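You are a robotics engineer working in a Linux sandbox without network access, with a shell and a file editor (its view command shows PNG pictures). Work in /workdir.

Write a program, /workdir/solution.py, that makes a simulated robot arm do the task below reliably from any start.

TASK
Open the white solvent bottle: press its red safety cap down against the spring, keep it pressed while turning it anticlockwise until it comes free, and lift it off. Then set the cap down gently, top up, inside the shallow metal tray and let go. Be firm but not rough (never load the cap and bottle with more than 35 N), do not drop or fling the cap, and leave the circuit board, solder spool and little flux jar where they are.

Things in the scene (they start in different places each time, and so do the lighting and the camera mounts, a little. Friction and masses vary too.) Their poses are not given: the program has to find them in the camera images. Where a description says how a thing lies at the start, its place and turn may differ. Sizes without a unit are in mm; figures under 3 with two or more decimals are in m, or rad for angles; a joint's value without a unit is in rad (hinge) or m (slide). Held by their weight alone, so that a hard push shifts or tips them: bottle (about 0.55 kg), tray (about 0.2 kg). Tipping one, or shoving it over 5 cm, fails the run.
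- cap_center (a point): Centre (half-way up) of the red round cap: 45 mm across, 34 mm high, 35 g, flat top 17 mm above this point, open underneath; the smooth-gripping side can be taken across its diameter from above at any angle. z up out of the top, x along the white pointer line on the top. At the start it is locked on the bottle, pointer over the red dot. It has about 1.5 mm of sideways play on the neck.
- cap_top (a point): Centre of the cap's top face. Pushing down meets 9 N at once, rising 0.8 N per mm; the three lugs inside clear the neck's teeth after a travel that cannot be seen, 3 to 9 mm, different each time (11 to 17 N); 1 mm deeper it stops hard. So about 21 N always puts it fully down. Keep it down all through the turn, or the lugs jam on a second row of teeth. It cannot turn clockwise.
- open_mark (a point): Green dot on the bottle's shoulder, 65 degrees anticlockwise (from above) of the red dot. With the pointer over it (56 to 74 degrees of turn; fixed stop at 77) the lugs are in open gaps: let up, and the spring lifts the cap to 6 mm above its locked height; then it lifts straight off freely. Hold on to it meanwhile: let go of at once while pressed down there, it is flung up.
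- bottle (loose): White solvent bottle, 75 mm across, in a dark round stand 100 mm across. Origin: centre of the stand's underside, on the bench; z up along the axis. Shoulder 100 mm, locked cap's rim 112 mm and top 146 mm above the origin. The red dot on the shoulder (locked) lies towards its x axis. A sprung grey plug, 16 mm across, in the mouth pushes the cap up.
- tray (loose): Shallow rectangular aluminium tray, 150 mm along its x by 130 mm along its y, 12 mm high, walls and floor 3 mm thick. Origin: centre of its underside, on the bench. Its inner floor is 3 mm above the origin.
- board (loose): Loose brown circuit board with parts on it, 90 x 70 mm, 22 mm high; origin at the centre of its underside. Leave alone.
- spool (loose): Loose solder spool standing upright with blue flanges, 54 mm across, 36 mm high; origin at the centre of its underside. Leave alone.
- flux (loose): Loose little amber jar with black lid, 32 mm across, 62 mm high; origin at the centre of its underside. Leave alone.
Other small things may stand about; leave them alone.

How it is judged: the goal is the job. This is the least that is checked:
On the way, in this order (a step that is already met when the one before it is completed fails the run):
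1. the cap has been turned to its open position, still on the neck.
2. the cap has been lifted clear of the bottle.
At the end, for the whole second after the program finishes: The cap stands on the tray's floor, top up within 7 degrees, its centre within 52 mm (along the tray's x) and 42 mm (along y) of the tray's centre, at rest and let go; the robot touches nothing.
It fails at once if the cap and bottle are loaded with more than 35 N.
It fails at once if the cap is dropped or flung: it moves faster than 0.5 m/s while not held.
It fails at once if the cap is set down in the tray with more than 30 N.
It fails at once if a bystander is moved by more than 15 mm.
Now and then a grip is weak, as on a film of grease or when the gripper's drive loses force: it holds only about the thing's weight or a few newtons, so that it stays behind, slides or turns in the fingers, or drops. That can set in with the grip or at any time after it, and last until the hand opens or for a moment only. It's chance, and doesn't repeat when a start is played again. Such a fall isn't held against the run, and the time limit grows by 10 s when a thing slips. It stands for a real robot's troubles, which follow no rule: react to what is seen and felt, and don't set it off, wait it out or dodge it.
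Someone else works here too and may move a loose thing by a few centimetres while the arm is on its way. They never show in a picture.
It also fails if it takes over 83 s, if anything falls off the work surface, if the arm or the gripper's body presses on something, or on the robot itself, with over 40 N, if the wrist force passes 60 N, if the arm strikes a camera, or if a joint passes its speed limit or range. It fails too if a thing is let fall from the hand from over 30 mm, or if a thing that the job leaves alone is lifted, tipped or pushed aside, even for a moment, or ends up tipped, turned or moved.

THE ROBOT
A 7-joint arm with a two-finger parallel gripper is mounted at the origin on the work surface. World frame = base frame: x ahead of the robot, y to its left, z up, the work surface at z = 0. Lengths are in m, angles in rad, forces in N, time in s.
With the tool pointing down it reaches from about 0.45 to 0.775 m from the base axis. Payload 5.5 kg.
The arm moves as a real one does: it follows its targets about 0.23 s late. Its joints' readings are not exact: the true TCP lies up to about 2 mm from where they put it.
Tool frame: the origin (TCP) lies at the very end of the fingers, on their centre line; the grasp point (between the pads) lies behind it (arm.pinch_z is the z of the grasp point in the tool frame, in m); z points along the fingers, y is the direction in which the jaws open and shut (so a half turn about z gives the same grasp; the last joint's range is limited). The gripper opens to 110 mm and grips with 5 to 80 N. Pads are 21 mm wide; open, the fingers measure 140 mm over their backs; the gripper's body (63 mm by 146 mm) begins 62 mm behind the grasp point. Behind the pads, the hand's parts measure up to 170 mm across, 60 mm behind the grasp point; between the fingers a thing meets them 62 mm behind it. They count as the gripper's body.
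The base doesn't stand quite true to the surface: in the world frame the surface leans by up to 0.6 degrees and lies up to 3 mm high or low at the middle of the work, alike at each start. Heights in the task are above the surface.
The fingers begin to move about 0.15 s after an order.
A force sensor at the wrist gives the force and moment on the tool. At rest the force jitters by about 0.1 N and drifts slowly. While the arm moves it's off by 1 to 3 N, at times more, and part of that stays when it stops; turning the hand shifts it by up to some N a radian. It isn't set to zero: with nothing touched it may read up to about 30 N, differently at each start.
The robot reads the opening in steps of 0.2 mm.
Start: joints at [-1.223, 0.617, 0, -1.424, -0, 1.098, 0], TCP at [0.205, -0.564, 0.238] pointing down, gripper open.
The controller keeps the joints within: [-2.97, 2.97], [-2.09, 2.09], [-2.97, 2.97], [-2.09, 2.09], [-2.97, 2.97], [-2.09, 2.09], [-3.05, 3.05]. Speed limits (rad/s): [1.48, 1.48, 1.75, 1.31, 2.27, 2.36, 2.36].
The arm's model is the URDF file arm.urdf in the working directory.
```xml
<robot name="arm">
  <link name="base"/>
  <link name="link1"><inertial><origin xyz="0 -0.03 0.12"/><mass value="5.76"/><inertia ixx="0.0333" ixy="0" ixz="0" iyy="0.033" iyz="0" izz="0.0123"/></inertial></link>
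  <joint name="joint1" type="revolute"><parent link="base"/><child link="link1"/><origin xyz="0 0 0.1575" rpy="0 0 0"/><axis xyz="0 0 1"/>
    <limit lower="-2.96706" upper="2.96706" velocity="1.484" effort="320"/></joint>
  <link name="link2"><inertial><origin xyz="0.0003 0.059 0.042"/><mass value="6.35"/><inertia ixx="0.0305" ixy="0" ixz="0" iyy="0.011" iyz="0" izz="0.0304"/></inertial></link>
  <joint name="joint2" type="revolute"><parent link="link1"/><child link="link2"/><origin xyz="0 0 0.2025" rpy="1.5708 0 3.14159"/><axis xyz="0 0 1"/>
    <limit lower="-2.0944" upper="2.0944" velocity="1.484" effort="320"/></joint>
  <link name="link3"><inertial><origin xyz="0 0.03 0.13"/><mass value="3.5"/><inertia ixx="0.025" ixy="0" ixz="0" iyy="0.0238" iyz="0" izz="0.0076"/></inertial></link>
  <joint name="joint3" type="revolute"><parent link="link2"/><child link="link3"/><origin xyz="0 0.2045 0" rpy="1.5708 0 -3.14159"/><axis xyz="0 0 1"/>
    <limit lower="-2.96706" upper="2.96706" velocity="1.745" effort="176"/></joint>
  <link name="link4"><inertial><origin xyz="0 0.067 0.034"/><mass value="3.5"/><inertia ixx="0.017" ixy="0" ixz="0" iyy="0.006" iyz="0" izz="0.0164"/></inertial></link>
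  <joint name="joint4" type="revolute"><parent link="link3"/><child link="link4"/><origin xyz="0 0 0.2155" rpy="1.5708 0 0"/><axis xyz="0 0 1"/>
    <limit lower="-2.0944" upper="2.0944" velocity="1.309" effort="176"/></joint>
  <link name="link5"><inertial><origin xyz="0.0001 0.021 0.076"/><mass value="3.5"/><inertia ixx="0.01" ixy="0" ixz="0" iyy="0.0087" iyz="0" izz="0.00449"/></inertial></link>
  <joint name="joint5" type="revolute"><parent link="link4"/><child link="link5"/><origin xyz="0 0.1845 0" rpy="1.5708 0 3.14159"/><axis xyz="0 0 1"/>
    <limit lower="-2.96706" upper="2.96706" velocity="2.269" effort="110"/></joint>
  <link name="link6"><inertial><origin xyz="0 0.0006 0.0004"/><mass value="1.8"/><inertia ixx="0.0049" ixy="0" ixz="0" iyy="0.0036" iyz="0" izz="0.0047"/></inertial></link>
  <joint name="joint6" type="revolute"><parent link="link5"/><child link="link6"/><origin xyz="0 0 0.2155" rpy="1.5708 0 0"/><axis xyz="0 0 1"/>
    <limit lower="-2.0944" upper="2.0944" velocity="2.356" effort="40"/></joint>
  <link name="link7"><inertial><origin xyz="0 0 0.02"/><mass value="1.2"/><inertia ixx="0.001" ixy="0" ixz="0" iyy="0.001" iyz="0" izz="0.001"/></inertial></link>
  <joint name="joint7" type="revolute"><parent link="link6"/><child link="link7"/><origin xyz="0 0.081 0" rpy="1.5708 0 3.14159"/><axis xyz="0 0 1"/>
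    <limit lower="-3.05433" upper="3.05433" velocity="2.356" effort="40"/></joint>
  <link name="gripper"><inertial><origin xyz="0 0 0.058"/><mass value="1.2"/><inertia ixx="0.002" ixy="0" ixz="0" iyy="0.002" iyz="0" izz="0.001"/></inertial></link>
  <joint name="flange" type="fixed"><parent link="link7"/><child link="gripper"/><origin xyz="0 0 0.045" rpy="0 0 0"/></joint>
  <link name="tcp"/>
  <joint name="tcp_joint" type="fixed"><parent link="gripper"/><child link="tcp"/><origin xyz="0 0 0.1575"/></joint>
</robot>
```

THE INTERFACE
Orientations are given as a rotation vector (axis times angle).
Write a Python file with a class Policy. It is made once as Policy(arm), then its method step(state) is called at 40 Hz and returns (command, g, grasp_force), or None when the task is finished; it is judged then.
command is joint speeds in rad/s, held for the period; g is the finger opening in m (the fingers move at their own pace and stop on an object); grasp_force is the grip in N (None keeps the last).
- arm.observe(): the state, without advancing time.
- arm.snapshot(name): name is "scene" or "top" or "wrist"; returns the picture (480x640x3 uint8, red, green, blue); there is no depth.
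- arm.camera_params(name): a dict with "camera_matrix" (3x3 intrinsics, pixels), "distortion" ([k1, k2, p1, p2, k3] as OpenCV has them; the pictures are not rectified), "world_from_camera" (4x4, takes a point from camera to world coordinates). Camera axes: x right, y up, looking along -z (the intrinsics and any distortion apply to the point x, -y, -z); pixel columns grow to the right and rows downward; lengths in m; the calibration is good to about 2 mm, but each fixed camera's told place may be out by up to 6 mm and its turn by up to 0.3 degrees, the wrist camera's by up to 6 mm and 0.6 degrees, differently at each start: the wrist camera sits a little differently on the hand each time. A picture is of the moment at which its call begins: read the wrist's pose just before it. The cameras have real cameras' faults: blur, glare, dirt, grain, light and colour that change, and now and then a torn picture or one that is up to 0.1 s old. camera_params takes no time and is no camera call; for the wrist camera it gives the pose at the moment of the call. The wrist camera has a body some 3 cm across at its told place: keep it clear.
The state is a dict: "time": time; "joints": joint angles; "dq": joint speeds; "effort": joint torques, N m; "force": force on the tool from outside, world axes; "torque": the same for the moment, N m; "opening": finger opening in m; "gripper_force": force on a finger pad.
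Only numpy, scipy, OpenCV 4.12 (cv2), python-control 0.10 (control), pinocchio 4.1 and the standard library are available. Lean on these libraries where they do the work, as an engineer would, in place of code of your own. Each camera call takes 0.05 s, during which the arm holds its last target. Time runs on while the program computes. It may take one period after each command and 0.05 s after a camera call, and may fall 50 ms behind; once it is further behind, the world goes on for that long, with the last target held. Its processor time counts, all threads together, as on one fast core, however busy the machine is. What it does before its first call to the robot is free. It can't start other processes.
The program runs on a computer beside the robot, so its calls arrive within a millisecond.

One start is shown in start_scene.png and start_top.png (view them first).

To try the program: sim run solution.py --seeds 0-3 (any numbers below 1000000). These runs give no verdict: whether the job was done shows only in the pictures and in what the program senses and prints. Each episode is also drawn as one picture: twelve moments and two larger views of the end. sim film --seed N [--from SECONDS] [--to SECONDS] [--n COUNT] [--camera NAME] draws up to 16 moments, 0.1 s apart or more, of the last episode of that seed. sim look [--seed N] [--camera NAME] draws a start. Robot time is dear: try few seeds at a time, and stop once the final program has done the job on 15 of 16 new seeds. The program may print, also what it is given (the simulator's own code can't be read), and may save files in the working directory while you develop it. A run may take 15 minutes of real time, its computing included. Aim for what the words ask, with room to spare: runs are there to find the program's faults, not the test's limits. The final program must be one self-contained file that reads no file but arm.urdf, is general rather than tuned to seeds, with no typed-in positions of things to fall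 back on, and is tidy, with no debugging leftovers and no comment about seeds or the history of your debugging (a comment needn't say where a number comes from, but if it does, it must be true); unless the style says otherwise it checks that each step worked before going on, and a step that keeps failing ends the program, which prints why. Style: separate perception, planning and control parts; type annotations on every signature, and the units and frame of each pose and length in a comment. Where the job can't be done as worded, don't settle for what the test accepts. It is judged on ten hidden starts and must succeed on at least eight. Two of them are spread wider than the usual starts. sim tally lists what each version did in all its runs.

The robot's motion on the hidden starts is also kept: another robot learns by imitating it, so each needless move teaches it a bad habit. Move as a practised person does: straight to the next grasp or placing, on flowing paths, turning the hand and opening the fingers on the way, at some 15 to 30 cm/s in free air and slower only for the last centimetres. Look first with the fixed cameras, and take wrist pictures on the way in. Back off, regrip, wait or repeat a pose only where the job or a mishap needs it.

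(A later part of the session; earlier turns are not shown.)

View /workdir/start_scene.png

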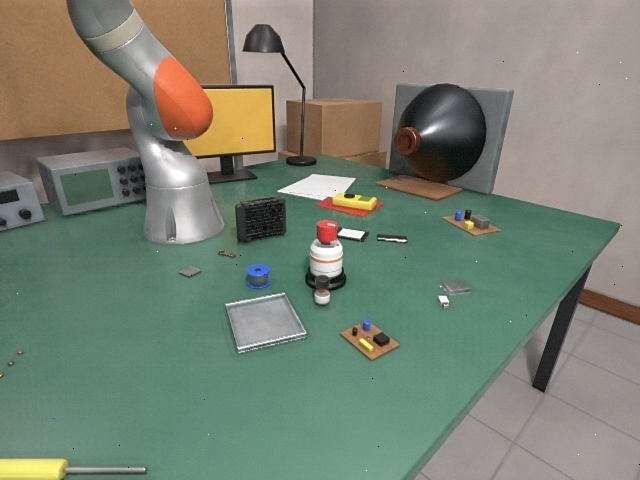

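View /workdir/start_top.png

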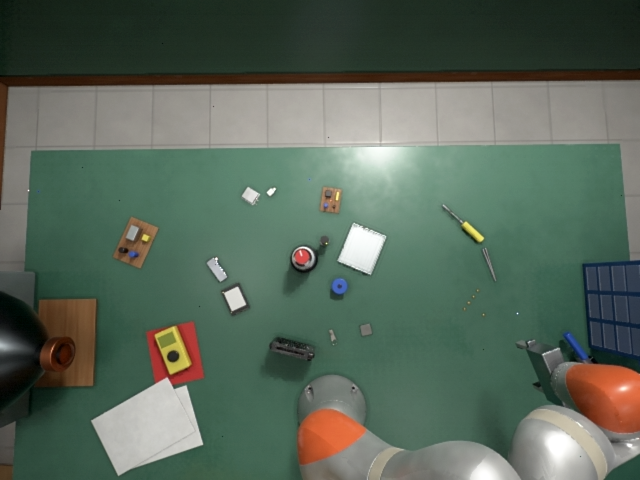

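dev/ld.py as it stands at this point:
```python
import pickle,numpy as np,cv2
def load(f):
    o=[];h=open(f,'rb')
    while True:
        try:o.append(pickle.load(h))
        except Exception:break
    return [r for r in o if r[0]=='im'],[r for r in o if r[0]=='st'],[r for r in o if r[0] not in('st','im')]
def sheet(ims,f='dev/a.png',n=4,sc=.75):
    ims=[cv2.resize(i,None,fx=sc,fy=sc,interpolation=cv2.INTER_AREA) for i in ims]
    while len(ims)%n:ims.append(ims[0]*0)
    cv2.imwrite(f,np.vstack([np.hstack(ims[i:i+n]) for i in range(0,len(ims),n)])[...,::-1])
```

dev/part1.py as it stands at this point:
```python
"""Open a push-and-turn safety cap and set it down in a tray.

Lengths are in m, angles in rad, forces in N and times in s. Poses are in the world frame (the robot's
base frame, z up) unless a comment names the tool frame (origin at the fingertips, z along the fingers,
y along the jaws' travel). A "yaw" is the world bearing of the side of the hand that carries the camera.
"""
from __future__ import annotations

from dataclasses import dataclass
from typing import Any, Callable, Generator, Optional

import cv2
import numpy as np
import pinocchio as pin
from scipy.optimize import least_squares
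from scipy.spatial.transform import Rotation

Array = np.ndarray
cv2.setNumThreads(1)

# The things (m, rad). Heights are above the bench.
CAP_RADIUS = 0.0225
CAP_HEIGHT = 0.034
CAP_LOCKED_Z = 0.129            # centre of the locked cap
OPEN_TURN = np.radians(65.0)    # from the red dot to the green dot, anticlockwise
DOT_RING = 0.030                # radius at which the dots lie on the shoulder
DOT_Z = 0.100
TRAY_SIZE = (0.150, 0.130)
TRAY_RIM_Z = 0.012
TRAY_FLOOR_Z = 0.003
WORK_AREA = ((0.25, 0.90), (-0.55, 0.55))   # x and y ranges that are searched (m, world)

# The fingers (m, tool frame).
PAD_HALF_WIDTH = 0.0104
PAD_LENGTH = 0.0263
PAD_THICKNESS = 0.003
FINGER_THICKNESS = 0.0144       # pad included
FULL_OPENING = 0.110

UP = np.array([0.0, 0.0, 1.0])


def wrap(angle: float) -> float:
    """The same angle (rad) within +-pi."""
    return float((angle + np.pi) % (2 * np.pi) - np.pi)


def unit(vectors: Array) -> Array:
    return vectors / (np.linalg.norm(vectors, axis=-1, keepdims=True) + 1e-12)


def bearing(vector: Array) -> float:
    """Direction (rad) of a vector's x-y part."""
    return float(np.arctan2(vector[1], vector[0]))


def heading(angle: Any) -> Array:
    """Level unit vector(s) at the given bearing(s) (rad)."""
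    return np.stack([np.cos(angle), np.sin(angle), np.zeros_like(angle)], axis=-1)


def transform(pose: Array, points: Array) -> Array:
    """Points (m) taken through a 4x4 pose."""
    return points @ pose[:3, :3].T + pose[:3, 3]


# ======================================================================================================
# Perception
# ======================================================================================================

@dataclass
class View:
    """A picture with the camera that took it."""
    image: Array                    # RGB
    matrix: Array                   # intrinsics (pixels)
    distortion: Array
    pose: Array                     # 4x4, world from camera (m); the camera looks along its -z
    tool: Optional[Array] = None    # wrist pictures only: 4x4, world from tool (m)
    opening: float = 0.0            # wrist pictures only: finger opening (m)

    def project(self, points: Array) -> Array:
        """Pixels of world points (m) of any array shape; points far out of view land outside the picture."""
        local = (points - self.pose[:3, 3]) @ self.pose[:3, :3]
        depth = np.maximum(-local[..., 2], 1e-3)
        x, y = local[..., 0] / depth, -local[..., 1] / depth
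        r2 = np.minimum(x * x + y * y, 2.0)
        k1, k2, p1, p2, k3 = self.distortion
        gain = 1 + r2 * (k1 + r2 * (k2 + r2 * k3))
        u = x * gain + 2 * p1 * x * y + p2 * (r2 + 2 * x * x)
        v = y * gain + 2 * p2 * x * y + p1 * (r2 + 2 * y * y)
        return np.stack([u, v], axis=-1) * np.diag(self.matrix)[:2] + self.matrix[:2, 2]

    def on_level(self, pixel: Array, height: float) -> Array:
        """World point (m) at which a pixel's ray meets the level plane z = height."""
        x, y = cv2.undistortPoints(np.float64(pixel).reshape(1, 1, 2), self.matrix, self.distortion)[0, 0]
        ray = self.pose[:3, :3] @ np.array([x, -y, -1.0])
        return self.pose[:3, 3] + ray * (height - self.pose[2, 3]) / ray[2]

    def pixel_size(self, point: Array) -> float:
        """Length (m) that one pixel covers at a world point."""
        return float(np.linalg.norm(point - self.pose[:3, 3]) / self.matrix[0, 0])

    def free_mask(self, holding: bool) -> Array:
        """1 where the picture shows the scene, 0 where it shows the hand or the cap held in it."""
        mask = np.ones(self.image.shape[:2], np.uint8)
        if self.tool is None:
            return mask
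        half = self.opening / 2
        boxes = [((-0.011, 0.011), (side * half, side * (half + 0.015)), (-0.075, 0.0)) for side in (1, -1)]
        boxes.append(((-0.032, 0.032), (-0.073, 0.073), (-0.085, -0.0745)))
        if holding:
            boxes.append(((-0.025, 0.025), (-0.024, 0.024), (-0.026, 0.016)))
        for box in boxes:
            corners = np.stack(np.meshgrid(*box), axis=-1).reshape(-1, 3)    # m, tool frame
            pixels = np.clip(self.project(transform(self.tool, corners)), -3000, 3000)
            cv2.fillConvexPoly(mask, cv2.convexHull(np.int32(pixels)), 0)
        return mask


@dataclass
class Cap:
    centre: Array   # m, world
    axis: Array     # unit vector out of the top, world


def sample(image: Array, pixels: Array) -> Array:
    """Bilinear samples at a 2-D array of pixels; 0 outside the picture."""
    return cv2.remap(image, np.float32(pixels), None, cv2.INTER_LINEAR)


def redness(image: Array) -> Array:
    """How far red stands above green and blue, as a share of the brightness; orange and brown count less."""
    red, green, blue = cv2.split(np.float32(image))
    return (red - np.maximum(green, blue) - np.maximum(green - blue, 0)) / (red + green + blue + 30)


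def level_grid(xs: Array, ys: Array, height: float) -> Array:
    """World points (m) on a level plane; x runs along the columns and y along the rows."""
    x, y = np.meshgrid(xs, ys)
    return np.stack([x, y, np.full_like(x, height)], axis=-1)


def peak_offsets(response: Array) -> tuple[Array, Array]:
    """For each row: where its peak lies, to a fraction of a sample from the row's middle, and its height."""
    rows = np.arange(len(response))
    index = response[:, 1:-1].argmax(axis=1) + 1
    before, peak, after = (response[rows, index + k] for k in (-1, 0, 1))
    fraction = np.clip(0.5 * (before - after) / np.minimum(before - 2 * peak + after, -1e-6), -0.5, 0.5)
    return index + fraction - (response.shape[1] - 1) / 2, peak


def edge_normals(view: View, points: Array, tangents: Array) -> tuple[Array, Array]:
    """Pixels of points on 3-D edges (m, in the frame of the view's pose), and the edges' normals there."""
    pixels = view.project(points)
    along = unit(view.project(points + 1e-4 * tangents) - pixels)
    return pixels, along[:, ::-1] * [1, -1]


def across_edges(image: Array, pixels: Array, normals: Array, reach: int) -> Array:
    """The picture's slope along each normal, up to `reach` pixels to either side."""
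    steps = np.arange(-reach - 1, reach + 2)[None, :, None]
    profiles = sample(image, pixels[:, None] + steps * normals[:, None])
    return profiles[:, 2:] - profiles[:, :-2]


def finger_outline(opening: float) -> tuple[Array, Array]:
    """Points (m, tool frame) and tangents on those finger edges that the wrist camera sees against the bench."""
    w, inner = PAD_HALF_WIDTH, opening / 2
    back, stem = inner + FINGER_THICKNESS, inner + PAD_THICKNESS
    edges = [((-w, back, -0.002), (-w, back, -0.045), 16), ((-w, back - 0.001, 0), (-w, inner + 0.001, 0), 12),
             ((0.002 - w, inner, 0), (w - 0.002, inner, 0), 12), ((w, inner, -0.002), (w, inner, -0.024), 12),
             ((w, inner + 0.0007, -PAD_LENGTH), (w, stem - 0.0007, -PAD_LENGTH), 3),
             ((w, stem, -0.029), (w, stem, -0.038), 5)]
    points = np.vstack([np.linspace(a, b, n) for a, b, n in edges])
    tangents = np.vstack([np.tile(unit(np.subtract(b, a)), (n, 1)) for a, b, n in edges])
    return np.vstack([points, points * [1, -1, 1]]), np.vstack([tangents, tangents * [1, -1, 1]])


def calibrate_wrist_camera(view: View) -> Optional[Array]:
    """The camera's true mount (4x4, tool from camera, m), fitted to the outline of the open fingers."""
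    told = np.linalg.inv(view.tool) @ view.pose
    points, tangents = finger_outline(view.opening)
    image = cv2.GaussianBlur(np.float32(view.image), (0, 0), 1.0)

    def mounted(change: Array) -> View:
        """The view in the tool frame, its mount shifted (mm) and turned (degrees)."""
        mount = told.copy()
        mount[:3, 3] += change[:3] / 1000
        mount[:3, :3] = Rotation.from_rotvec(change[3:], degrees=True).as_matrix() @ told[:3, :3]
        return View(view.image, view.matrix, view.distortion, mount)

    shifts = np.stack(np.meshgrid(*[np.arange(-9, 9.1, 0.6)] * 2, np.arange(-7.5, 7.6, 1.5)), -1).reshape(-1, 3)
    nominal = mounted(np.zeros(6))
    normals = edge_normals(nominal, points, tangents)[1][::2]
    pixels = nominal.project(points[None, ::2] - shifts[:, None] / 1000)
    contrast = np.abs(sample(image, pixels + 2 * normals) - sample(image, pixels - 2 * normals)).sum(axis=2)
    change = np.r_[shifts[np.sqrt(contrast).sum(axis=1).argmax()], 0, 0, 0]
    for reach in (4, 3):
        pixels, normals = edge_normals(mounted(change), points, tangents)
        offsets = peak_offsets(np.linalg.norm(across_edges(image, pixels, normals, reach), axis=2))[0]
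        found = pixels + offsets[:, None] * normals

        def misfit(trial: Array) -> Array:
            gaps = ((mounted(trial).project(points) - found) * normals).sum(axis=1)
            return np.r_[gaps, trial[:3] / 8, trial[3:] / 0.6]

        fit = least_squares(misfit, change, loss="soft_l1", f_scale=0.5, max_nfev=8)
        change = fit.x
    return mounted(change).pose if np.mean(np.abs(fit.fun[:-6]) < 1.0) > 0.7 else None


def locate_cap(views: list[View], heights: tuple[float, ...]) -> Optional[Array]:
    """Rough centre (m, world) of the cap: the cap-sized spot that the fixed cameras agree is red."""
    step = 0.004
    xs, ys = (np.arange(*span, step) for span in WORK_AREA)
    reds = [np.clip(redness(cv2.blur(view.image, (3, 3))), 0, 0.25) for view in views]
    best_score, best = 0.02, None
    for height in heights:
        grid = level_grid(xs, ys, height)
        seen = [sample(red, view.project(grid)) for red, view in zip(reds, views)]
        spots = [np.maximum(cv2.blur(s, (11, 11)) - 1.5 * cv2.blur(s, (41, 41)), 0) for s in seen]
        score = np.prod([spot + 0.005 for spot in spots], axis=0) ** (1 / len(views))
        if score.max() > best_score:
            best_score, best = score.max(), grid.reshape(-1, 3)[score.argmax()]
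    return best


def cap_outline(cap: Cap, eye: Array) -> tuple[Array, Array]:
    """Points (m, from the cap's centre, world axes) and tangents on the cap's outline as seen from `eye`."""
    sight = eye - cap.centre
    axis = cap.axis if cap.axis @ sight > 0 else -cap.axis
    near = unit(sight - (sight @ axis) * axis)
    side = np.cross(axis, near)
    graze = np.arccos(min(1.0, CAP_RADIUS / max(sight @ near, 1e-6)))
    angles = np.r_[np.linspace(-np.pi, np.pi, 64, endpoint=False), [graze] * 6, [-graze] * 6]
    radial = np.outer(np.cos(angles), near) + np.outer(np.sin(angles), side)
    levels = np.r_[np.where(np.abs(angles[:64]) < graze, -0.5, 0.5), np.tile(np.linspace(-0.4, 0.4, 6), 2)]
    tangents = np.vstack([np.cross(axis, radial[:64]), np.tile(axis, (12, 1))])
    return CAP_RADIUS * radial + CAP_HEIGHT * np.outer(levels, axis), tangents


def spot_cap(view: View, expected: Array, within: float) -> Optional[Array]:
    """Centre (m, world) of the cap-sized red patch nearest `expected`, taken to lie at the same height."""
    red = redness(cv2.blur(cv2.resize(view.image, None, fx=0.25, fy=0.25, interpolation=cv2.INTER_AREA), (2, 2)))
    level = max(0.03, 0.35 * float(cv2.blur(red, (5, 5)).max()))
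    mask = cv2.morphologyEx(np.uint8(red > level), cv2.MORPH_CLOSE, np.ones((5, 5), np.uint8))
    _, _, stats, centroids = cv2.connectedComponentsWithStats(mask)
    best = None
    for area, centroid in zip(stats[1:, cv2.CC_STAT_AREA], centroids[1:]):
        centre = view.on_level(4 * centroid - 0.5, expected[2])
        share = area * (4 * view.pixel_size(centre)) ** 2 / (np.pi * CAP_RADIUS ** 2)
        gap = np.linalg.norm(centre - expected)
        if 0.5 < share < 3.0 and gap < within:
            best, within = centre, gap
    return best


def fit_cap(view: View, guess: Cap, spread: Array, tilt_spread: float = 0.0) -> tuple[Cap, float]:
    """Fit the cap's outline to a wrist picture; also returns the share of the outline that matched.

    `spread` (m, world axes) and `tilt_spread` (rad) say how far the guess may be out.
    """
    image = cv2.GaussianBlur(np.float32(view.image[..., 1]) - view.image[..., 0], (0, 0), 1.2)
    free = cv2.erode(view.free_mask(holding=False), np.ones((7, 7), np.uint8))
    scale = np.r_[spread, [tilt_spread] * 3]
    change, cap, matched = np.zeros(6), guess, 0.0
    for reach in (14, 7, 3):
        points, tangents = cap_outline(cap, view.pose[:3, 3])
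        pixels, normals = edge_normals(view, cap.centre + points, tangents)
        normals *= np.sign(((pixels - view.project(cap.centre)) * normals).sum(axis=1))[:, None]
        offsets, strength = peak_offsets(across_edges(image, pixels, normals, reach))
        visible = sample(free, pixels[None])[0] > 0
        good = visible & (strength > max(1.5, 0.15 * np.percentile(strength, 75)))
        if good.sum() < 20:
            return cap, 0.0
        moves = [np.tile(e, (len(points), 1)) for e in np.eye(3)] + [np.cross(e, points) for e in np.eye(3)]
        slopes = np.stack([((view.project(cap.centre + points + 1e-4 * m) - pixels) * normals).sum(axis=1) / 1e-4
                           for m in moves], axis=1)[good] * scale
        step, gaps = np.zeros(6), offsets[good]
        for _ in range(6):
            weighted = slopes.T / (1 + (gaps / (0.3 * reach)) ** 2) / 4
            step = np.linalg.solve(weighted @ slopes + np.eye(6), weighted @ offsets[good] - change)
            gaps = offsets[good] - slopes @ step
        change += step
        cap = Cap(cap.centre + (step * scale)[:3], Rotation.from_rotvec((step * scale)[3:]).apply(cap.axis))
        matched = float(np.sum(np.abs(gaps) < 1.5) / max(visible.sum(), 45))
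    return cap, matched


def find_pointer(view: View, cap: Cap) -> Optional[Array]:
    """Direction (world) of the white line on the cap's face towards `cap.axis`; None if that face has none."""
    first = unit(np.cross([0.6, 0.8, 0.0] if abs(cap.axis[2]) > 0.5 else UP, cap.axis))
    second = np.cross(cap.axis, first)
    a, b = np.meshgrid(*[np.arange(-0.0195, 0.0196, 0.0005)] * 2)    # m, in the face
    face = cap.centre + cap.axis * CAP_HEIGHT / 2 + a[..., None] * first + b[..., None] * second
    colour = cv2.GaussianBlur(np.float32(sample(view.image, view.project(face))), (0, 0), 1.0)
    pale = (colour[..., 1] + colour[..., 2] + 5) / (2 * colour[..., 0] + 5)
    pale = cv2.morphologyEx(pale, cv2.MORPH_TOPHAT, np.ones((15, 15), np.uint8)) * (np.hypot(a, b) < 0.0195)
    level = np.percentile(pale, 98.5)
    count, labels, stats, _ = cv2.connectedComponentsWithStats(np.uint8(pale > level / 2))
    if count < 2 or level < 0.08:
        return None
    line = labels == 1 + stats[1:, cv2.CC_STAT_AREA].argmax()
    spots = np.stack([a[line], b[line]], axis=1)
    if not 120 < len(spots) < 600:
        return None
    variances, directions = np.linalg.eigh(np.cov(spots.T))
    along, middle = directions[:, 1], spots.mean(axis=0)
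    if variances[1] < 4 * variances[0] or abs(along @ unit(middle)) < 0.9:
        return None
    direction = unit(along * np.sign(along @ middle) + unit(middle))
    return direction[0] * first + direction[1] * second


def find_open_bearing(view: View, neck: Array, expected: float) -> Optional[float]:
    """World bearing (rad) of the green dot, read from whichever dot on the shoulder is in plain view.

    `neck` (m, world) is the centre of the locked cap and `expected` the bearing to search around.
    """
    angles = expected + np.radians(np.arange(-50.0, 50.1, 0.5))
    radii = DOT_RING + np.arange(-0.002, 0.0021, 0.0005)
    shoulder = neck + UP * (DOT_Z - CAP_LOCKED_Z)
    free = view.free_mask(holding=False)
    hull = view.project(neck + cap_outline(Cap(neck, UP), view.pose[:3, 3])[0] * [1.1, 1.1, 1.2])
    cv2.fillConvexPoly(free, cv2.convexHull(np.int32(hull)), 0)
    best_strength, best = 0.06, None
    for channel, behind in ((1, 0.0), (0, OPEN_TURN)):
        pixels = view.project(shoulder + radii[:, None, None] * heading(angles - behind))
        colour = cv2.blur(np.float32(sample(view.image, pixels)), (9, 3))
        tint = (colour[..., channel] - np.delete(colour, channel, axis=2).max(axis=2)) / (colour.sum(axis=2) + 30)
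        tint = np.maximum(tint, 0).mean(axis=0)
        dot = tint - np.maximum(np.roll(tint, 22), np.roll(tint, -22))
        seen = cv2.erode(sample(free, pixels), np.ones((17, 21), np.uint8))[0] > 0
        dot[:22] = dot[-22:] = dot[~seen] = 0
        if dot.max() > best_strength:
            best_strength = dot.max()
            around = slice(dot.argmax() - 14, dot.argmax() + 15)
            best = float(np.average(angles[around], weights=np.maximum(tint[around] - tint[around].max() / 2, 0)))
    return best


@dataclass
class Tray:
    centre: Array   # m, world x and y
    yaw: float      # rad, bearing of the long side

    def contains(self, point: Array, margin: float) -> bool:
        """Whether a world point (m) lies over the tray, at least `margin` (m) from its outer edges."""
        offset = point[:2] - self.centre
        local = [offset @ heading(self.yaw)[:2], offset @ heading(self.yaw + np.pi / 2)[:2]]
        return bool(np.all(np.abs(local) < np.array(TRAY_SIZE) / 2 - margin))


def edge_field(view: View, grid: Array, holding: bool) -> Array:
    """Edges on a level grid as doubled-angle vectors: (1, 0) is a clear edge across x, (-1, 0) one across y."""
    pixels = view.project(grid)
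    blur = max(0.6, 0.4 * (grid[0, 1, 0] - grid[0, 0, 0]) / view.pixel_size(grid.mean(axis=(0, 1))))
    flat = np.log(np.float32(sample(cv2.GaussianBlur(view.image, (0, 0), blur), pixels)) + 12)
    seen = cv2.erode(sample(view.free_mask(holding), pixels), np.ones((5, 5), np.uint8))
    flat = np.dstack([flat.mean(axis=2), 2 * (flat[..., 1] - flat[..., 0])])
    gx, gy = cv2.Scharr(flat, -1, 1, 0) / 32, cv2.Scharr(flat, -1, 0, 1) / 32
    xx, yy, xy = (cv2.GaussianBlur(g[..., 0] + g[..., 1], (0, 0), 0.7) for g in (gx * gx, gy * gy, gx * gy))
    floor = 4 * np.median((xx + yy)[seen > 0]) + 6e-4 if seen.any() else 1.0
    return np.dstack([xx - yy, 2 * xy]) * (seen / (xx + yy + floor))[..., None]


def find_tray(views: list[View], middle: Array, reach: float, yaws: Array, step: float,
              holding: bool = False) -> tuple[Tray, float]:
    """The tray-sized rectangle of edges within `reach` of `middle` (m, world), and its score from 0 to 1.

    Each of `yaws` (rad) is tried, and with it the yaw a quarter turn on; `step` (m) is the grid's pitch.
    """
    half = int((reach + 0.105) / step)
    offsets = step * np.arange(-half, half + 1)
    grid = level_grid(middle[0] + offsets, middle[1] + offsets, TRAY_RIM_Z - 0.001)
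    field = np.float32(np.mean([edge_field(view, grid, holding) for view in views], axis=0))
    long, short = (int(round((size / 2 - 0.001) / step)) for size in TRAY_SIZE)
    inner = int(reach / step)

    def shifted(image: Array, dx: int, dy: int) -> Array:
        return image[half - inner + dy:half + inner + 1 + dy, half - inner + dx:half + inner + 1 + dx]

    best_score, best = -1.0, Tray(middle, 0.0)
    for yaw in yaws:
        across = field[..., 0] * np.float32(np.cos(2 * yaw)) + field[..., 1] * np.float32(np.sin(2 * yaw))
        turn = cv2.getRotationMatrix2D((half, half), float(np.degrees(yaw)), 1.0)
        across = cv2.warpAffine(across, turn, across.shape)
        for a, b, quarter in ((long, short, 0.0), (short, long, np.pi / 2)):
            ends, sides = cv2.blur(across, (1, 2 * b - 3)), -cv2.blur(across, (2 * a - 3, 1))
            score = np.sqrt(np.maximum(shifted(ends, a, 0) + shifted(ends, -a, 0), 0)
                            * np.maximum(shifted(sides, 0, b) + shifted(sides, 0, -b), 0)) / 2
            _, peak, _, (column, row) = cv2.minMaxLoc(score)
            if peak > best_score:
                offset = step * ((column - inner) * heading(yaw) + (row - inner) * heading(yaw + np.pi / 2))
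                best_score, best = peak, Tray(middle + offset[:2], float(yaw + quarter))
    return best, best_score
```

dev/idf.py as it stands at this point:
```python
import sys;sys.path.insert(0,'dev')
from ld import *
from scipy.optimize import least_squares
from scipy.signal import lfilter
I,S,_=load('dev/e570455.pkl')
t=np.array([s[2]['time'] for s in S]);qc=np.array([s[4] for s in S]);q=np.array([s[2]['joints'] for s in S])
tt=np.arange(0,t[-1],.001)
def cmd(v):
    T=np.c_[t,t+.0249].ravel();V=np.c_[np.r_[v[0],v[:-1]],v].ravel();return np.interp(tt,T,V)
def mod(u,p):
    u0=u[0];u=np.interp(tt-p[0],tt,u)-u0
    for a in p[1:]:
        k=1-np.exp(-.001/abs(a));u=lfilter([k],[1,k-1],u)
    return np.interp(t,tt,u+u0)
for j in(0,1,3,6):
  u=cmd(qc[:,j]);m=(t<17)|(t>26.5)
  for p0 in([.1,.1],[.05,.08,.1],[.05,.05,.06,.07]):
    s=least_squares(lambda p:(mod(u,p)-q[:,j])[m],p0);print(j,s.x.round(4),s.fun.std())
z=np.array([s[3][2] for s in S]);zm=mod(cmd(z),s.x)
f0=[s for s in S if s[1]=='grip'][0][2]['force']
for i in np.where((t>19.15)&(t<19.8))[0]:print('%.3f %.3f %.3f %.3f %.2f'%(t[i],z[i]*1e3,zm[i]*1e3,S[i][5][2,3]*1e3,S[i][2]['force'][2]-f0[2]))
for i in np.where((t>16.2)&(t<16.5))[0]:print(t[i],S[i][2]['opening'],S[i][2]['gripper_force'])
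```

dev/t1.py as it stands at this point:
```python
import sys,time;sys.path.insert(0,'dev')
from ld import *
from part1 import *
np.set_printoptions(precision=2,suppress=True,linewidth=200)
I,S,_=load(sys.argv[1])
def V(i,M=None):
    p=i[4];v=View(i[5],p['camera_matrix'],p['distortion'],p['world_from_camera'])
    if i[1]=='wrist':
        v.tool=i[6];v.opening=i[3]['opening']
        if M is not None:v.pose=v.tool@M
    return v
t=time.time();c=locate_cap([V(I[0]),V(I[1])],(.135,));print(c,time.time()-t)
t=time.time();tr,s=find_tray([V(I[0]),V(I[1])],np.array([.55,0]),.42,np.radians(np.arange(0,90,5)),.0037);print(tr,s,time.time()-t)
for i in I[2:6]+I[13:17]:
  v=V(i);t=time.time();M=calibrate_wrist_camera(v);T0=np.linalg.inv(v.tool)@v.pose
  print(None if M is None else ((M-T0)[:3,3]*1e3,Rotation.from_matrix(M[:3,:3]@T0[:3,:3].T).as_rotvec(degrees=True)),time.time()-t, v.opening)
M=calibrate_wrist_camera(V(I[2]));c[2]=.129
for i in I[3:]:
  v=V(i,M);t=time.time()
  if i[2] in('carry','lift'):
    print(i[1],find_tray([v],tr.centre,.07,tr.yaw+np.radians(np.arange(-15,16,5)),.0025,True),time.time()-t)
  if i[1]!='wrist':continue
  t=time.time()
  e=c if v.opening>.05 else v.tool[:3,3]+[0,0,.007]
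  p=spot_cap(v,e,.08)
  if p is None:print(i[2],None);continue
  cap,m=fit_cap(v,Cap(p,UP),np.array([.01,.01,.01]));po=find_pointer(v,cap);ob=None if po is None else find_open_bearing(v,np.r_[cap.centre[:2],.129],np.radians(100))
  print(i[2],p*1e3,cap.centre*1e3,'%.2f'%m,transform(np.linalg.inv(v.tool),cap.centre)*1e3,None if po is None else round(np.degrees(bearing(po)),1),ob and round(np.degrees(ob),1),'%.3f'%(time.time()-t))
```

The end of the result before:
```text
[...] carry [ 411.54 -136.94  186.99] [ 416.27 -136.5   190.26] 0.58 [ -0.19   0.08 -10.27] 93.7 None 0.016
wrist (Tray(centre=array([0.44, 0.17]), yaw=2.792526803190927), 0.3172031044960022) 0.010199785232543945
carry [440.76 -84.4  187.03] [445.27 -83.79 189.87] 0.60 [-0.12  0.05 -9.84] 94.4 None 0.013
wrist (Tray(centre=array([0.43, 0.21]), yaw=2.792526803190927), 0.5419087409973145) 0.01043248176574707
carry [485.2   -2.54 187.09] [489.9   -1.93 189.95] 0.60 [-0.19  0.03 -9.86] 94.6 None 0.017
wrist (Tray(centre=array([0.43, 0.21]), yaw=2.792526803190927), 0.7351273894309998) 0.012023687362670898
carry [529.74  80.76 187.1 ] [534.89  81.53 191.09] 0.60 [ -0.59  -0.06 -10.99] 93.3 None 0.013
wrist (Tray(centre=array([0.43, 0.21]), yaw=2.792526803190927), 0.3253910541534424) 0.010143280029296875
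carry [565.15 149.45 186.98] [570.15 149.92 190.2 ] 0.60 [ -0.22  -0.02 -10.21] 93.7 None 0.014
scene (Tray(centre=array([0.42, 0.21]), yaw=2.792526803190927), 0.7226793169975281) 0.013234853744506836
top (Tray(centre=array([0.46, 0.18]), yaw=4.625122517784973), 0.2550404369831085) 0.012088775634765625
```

```bash
cd /workdir; python3 - <<'E'
s=open('dev/part1.py').read()
a=s.index('def finger_outline')
s=s[:a]+'''def robust_step(slopes: Array, offsets: Array, change: Array, tolerance: float) -> tuple[Array, Array]:
    """Step of a pose fit, and the gaps (pixels) it leaves, for edges found `offsets` pixels from the model's.

    The parameters are scaled to a prior spread of 1, and `change` is how far they have moved so far.
    """
    matrix, wanted = np.vstack([slopes, 2 * np.eye(len(change))]), np.r_[offsets, -2 * change]
    fit = least_squares(lambda step: matrix @ step - wanted, np.zeros(len(change)), lambda _: matrix.copy(),
                        loss="soft_l1", f_scale=tolerance, x_scale=3.0, max_nfev=12, ftol=1e-3)
    return fit.x, fit.fun[:len(offsets)]


def rigid_slopes(view: View, points: Array, pivot: Array, normals: Array) -> Array:
    """Pixels that edge points move along their normals per m of shift and per rad of turn about `pivot`."""
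    moves = np.stack([np.broadcast_to(e, points.shape) for e in np.eye(3)]
                     + [np.cross(e, points - pivot) for e in np.eye(3)])
    return ((view.project(points + 1e-4 * moves) - view.project(points)) * normals).sum(axis=2).T / 1e-4


'''+s[a:]
a=s.index('def calibrate_wrist_camera');b=s.index('def locate_cap')
s=s[:a]+'''def measure_mount(view: View) -> Optional[Array]:
    """The wrist camera's mount (4x4, tool from camera, m), fitted to the outline of the open fingers."""
    mount = np.linalg.inv(view.tool) @ view.pose
    local = View(view.image, view.matrix, view.distortion, mount)    # sees points of the tool frame
    points, tangents = finger_outline(view.opening)
    image = cv2.GaussianBlur(np.float32(view.image), (0, 0), 1.0)

    sideways, lengthways = np.arange(-0.0084, 0.0085, 0.0007), np.arange(-0.006, 0.0061, 0.002)
    shifts = np.stack(np.meshgrid(sideways, sideways, lengthways), axis=-1).reshape(-1, 3)
    normals = edge_normals(local, points, tangents)[1][::3]
    pixels = local.project(points[None, ::3] - shifts[:, None])
    contrast = np.abs(sample(image, pixels + 2 * normals) - sample(image, pixels - 2 * normals)).sum(axis=2)
    shift = shifts[np.sqrt(contrast).sum(axis=1).argmax()]
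    mount[:3, 3] += shift

    scale = np.r_[[0.005] * 3, [0.008] * 3]     # m, rad
    change = np.r_[shift, 0, 0, 0] / scale
    for reach in (4, 3, 3):
        pixels, normals = edge_normals(local, points, tangents)
        offsets = peak_offsets(np.linalg.norm(across_edges(image, pixels, normals, reach), axis=2))[0]
        step, gaps = robust_step(-rigid_slopes(local, points, mount[:3, 3], normals) * scale, offsets, change, 0.4)
        change += step
        mount[:3, 3] += (step * scale)[:3]
        mount[:3, :3] = Rotation.from_rotvec((step * scale)[3:]).as_matrix() @ mount[:3, :3]
    return mount if np.mean(np.abs(gaps) < 1.0) > 0.75 else None


'''+s[b:]
a=s.index('        moves = [np.tile');b=s.index('        change += step\n        cap =')
s=s[:a]+'''        slopes = rigid_slopes(view, cap.centre + points, cap.centre, normals) * scale
        step, gaps = robust_step(slopes[good], offsets[good], change, 0.5)
'''+s[b:]
open('dev/part1.py','w').write(s)
E
sed -i 's/calibrate_wrist_camera/measure_mount/g' dev/t1.py; python3 dev/t1.py dev/e570455.pkl | head -36
cat > dev/ov.py <<'E'
import sys;sys.path.insert(0,'dev')
from ld import *
from part1 import *
I,S,_=load('dev/e570455.pkl')
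exec(open('dev/t1.py').read().split('I,S,_=load(sys.argv[1])')[1].split('t=time')[0])
M=measure_mount(V(I[2]));o=[]
for k in(14,15,16,22,23,26):
    v=V(I[k],M);cap,m=fit_cap(v,Cap(np.array([.4105,-.1465,.129 if k<26 else .121]),UP),np.array([.01]*3))
    im=cv2.resize(v.image,None,fx=3,fy=3,interpolation=cv2.INTER_CUBIC)
    for p in v.project(cap.centre+cap_outline(cap,v.pose[:3,3])[0]):cv2.circle(im,tuple(np.int32(p*3+1.5).tolist()),1,(0,255,255),-1)
    c=np.int32(v.project(cap.centre)*3);o.append(im[c[1]-300:c[1]+300,c[0]-300:c[0]+300])
sheet(o,n=3,sc=1)
E
python3 dev/ov.py
```

View /workdir/dev/a.png

```text
[ 0.41 -0.15  0.14] 0.1687476634979248
Tray(centre=array([0.44, 0.18]), yaw=2.792526803190927) 0.8637005686759949 0.10866618156433105
(array([-0.22,  1.07,  2.01]), array([ 0.16, -0.12,  0.13])) 0.24118733406066895 0.11058000000000001
(array([-0.22,  1.08,  2.02]), array([ 0.16, -0.12,  0.13])) 0.07616639137268066 0.11058000000000001
(array([-0.23,  1.07,  2.15]), array([ 0.16, -0.09,  0.13])) 0.05704164505004883 0.11001000000000001
(array([-0.24,  1.04,  2.17]), array([ 0.15, -0.08,  0.14])) 0.05954122543334961 0.11001000000000001
None 0.07060837745666504 0.11001000000000001
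(array([-2.21,  1.54,  3.02]), array([ 0.24,  0.69, -0.04])) 0.05442523956298828 0.11001000000000001
(array([0.16, 1.26, 1.9 ]), array([ 0.23, -0.27,  0.09])) 0.05295228958129883 0.11001000000000001
(array([-0.19,  1.03,  2.12]), array([ 0.16, -0.11,  0.15])) 0.0633549690246582 0.11001000000000001
go None
go None
go None
go None
go None
go None
go [ 410.23 -150.18  129.  ] [ 413.5  -142.88  126.85] 0.96 [ 57.21 199.16 112.12] None None 0.027
go [ 412.98 -143.03  129.  ] [ 412.42 -143.79  126.62] 0.87 [ 23.41 137.84 112.68] 30.2 None 0.029
go [ 411.08 -143.3   129.  ] [ 401.5  -117.98   81.73] 0.26 [ 28.47  99.14 157.87] None None 0.027
go [ 409.83 -144.02  129.  ] [ 401.11 -136.43  101.66] 0.33 [ 15.52  39.79 138.18] 21.3 None 0.027
cal [ 409.56 -145.64  129.  ] [ 409.41 -146.3   125.94] 0.88 [  5.35   4.11 114.06] 29.0 91.9 0.027
cal [ 408.36 -145.09  129.  ] [ 409.78 -146.44  128.4 ] 0.97 [ 4.94  4.11 41.66] 29.9 93.2 0.025
cal [ 409.18 -148.64  129.  ] [ 410.2  -147.65  129.29] 1.00 [-1.41  4.99 40.71] 27.9 93.6 0.022
cal [ 410.52 -141.87  129.  ] [ 411.03 -145.22  127.96] 0.74 [ 6.82 -1.84 42.04] 30.0 None 0.024
down [ 410.52 -141.88  129.  ] [ 411.   -145.22  127.95] 0.72 [ 6.82 -1.87 42.05] 30.0 None 0.024
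down [ 410.61 -141.99  129.  ] [ 411.04 -145.6   128.48] 0.71 [ 6.35 -1.71 40.41] 30.4 None 0.022
down [ 410.25 -142.16  129.  ] [ 410.87 -145.82  129.03] 0.75 [ 5.4  -1.   32.38] 30.5 None 0.028
down [ 409.11 -142.    129.  ] [ 410.53 -145.82  129.25] 0.76 [ 4.03 -0.22 19.42] 30.6 None 0.024
down [ 408.21 -141.98  129.  ] [ 410.21 -145.92  129.39] 0.75 [2.38 0.02 5.67] 30.0 93.7 0.019
down [ 407.09 -142.54  129.  ] [ 410.15 -146.3   130.26] 0.88 [ 0.51 -0.34 -8.24] 30.5 94.8 0.021
grip [ 407.6  -142.48  129.  ] [ 410.08 -145.71  129.25] 0.64 [ 1.01 -0.01 -7.25] 31.3 93.6 0.022
press [ 407.31 -141.85  121.13] [ 410.53 -146.22  122.53] 0.67 [ 0.55 -0.14 -8.4 ] 30.7 94.0 0.022
turn [ 407.2  -146.48  121.23] [ 411.52 -146.46  124.93] 0.62 [ -0.33   0.04 -10.7 ] 92.9 94.4 0.020
up [ 406.16 -146.78  141.39] [ 411.09 -146.3   145.26] 0.58 [ -0.38   0.05 -10.88] 92.8 93.5 0.021
wrist (Tray(centre=array([0.45, 0.1 ]), yaw=2.5307274153917776), 0.09668226540088654) 0.011136293411254883
lift [ 406.18 -146.96  186.92] [ 411.11 -146.38  190.75] 0.60 [ -0.37  -0.03 -10.82] 92.9 93.2 0.021
```

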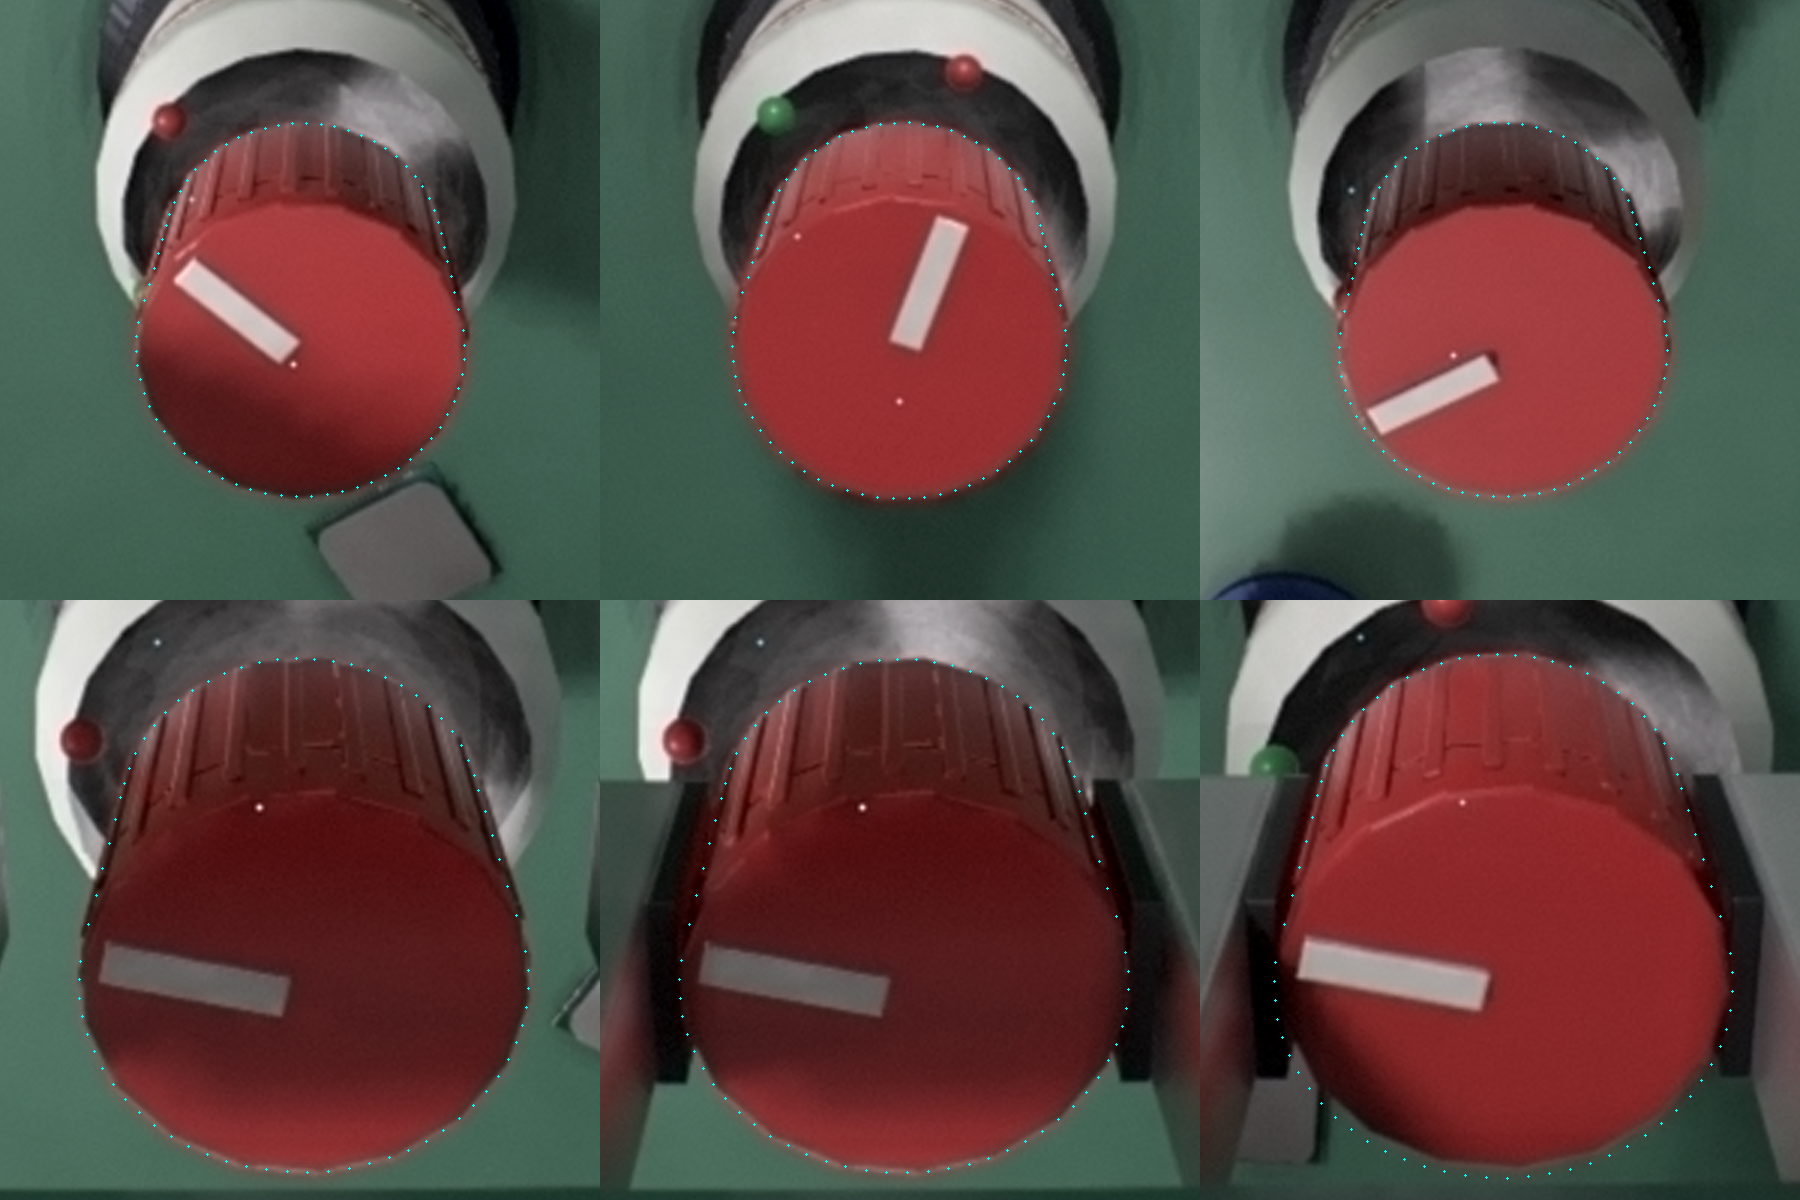

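```bash
cd /workdir; python3 - <<'E'
s=open('dev/part1.py').read()
s=s.replace('loss="soft_l1", f_scale=tolerance','loss="cauchy", f_scale=tolerance')
s=s.replace('offsets, change, 0.4)','offsets, change, 0.2 * reach)').replace('for reach in (4, 3, 3)','for reach in (5, 3, 2)')
s=s.replace('''    image = cv2.GaussianBlur(np.float32(view.image[..., 1]) - view.image[..., 0], (0, 0), 1.2)
''','''    smooth = cv2.GaussianBlur(np.float32(view.image), (0, 0), 1.2)
    contrast = smooth[..., 1] - smooth[..., 0]      # places an edge without bias, but varies with the shading
    share = contrast / (smooth[..., 1] + smooth[..., 0] + 20)
    silhouette = cv2.blur(60 * np.clip(share, -0.2, 0.05), (3, 3))
''')
s=s.replace('    for reach in (14, 7, 3):\n','    for image, reach in ((silhouette, 14), (silhouette, 6), (contrast, 3)):\n')
s=s.replace('offsets[good], change, 0.5)','offsets[good], change, 0.25 * reach)')
s=s.replace('max(1.5, 0.15 * np.percentile(strength, 75))','max(1.0, 0.1 * np.percentile(strength, 75))')
s=s.replace('((-0.032, 0.032), (-0.073, 0.073), (-0.085, -0.0745))','((-0.0315, 0.0315), (-0.073, 0.073), (-0.085, -0.0745))')
open('dev/part1.py','w').write(s)
E
python3 dev/t1.py dev/e570455.pkl | head -42; sed -i 's/    im=cv2.resize(v.image,/    im=cv2.resize(np.uint8(v.image*(.6+.4*v.free_mask(False)[...,None])),/' dev/ov.py; python3 dev/ov.py
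```

View /workdir/dev/a.png

```text
[ 0.41 -0.15  0.14] 0.19308876991271973
Tray(centre=array([0.44, 0.18]), yaw=2.792526803190927) 0.8637005686759949 0.16175198554992676
(array([-0.26,  1.38,  2.01]), array([ 0.25, -0.1 ,  0.08])) 0.324876070022583 0.11058000000000001
(array([-0.26,  1.4 ,  2.02]), array([ 0.25, -0.1 ,  0.07])) 0.11131119728088379 0.11058000000000001
(array([-0.28,  1.36,  2.17]), array([ 0.24, -0.06,  0.08])) 0.08904385566711426 0.11001000000000001
(array([-0.3 ,  1.32,  2.2 ]), array([ 0.23, -0.05,  0.09])) 0.07989382743835449 0.11001000000000001
None 0.07382631301879883 0.11001000000000001
(array([-3.12,  2.71,  3.9 ]), array([ 0.55,  1.19, -0.28])) 0.08775925636291504 0.11001000000000001
(array([0.24, 1.56, 1.78]), array([ 0.32, -0.31,  0.04])) 0.0813291072845459 0.11001000000000001
(array([-0.26,  1.37,  2.13]), array([ 0.25, -0.09,  0.09])) 0.0793769359588623 0.11001000000000001
go None
go None
go None
go None
go None
go None
go [ 409.92 -150.44  129.  ] [ 413.18 -142.6   126.22] 0.94 [ 57.63 199.15 112.75] None None 0.037
go [ 412.76 -143.21  129.  ] [ 412.13 -144.    126.66] 0.94 [ 23.54 137.5  112.64] 30.3 None 0.042
go [ 410.93 -143.43  129.  ] [ 411.07 -145.17  126.56] 0.86 [  7.16  79.74 113.05] 30.1 91.1 0.042
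go [ 409.72 -144.15  129.  ] [ 410.06 -145.84  126.27] 0.79 [  3.57  34.73 113.57] 29.2 91.5 0.042
cal [ 409.47 -145.77  129.  ] [ 410.2  -146.85  128.01] 1.00 [  4.41   3.87 112.  ] 29.5 93.5 0.043
cal [ 408.32 -145.13  129.  ] [ 409.89 -146.53  128.64] 1.00 [ 4.8   4.06 41.41] 29.9 93.4 0.043
cal [ 409.19 -148.68  129.  ] [ 410.72 -147.06  130.55] 1.00 [-2.2   4.98 39.45] 27.6 93.0 0.047
cal [ 410.47 -141.85  129.  ] [ 411.   -145.95  128.98] 0.87 [ 6.09 -1.89 41.02] 30.6 None 0.047
down [ 410.47 -141.85  129.  ] [ 410.98 -146.02  129.1 ] 0.86 [ 6.02 -1.91 40.9 ] 30.5 None 0.043
down [ 410.57 -141.97  129.  ] [ 410.92 -145.8   128.78] 0.87 [ 6.15 -1.84 40.11] 30.4 None 0.047
down [ 410.21 -142.14  129.  ] [ 410.8  -145.97  129.23] 0.88 [ 5.26 -1.09 32.18] 30.5 None 0.044
down [ 409.09 -141.98  129.  ] [ 410.51 -145.87  129.29] 0.92 [ 3.99 -0.26 19.38] 30.4 None 0.042
down [ 408.21 -141.96  129.  ] [ 410.22 -145.93  129.49] 0.89 [2.36 0.02 5.56] 30.0 93.8 0.049
down [ 407.11 -142.51  129.  ] [ 410.12 -146.24  130.07] 0.96 [ 0.59 -0.33 -8.05] 30.8 94.7 0.042
grip [ 407.62 -142.44  129.  ] [ 410.43 -146.28  131.02] 0.60 [ 0.35 -0.12 -9.02] 29.8 95.0 0.047
press [ 407.33 -141.81  121.13] [ 408.26 -142.52  111.61] 0.60 [4.84 0.58 2.52] 40.2 85.4 0.040
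turn [ 407.18 -146.45  121.23] [ 411.26 -145.88  123.56] 0.51 [-0.24  0.68 -9.33] 95.4 93.1 0.048
up [ 406.14 -146.75  141.39] [ 412.34 -145.59  148.84] 0.51 [ -1.77   0.38 -14.46] 89.7 101.1 0.047
wrist (Tray(centre=array([0.45, 0.1 ]), yaw=2.5307274153917776), 0.09543157368898392) 0.023384571075439453
lift [ 406.16 -146.93  186.92] [ 411.23 -146.32  191.13] 0.62 [ -0.51  -0.   -11.21] 92.8 93.1 0.057
scene (Tray(centre=array([0.43, 0.19]), yaw=2.792526803190927), 0.7315385937690735) 0.022679567337036133
top (Tray(centre=array([0.44, 0.18]), yaw=2.792526803190927), 0.9370327591896057) 0.024250507354736328
wrist (Tray(centre=array([0.45, 0.1 ]), yaw=2.5307274153917776), 0.09627720713615417) 0.026723384857177734
carry [ 406.23 -147.04  186.97] [ 411.18 -146.33  191.03] 0.62 [ -0.46   0.   -11.06] 92.8 93.1 0.059
wrist (Tray(centre=array([0.44, 0.1 ]), yaw=2.5307274153917776), 0.09327666461467743) 0.025707244873046875
carry [ 411.5  -136.92  186.99] [ 416.42 -136.48  190.73] 0.60 [ -0.34   0.06 -10.74] 92.9 None 0.057
```

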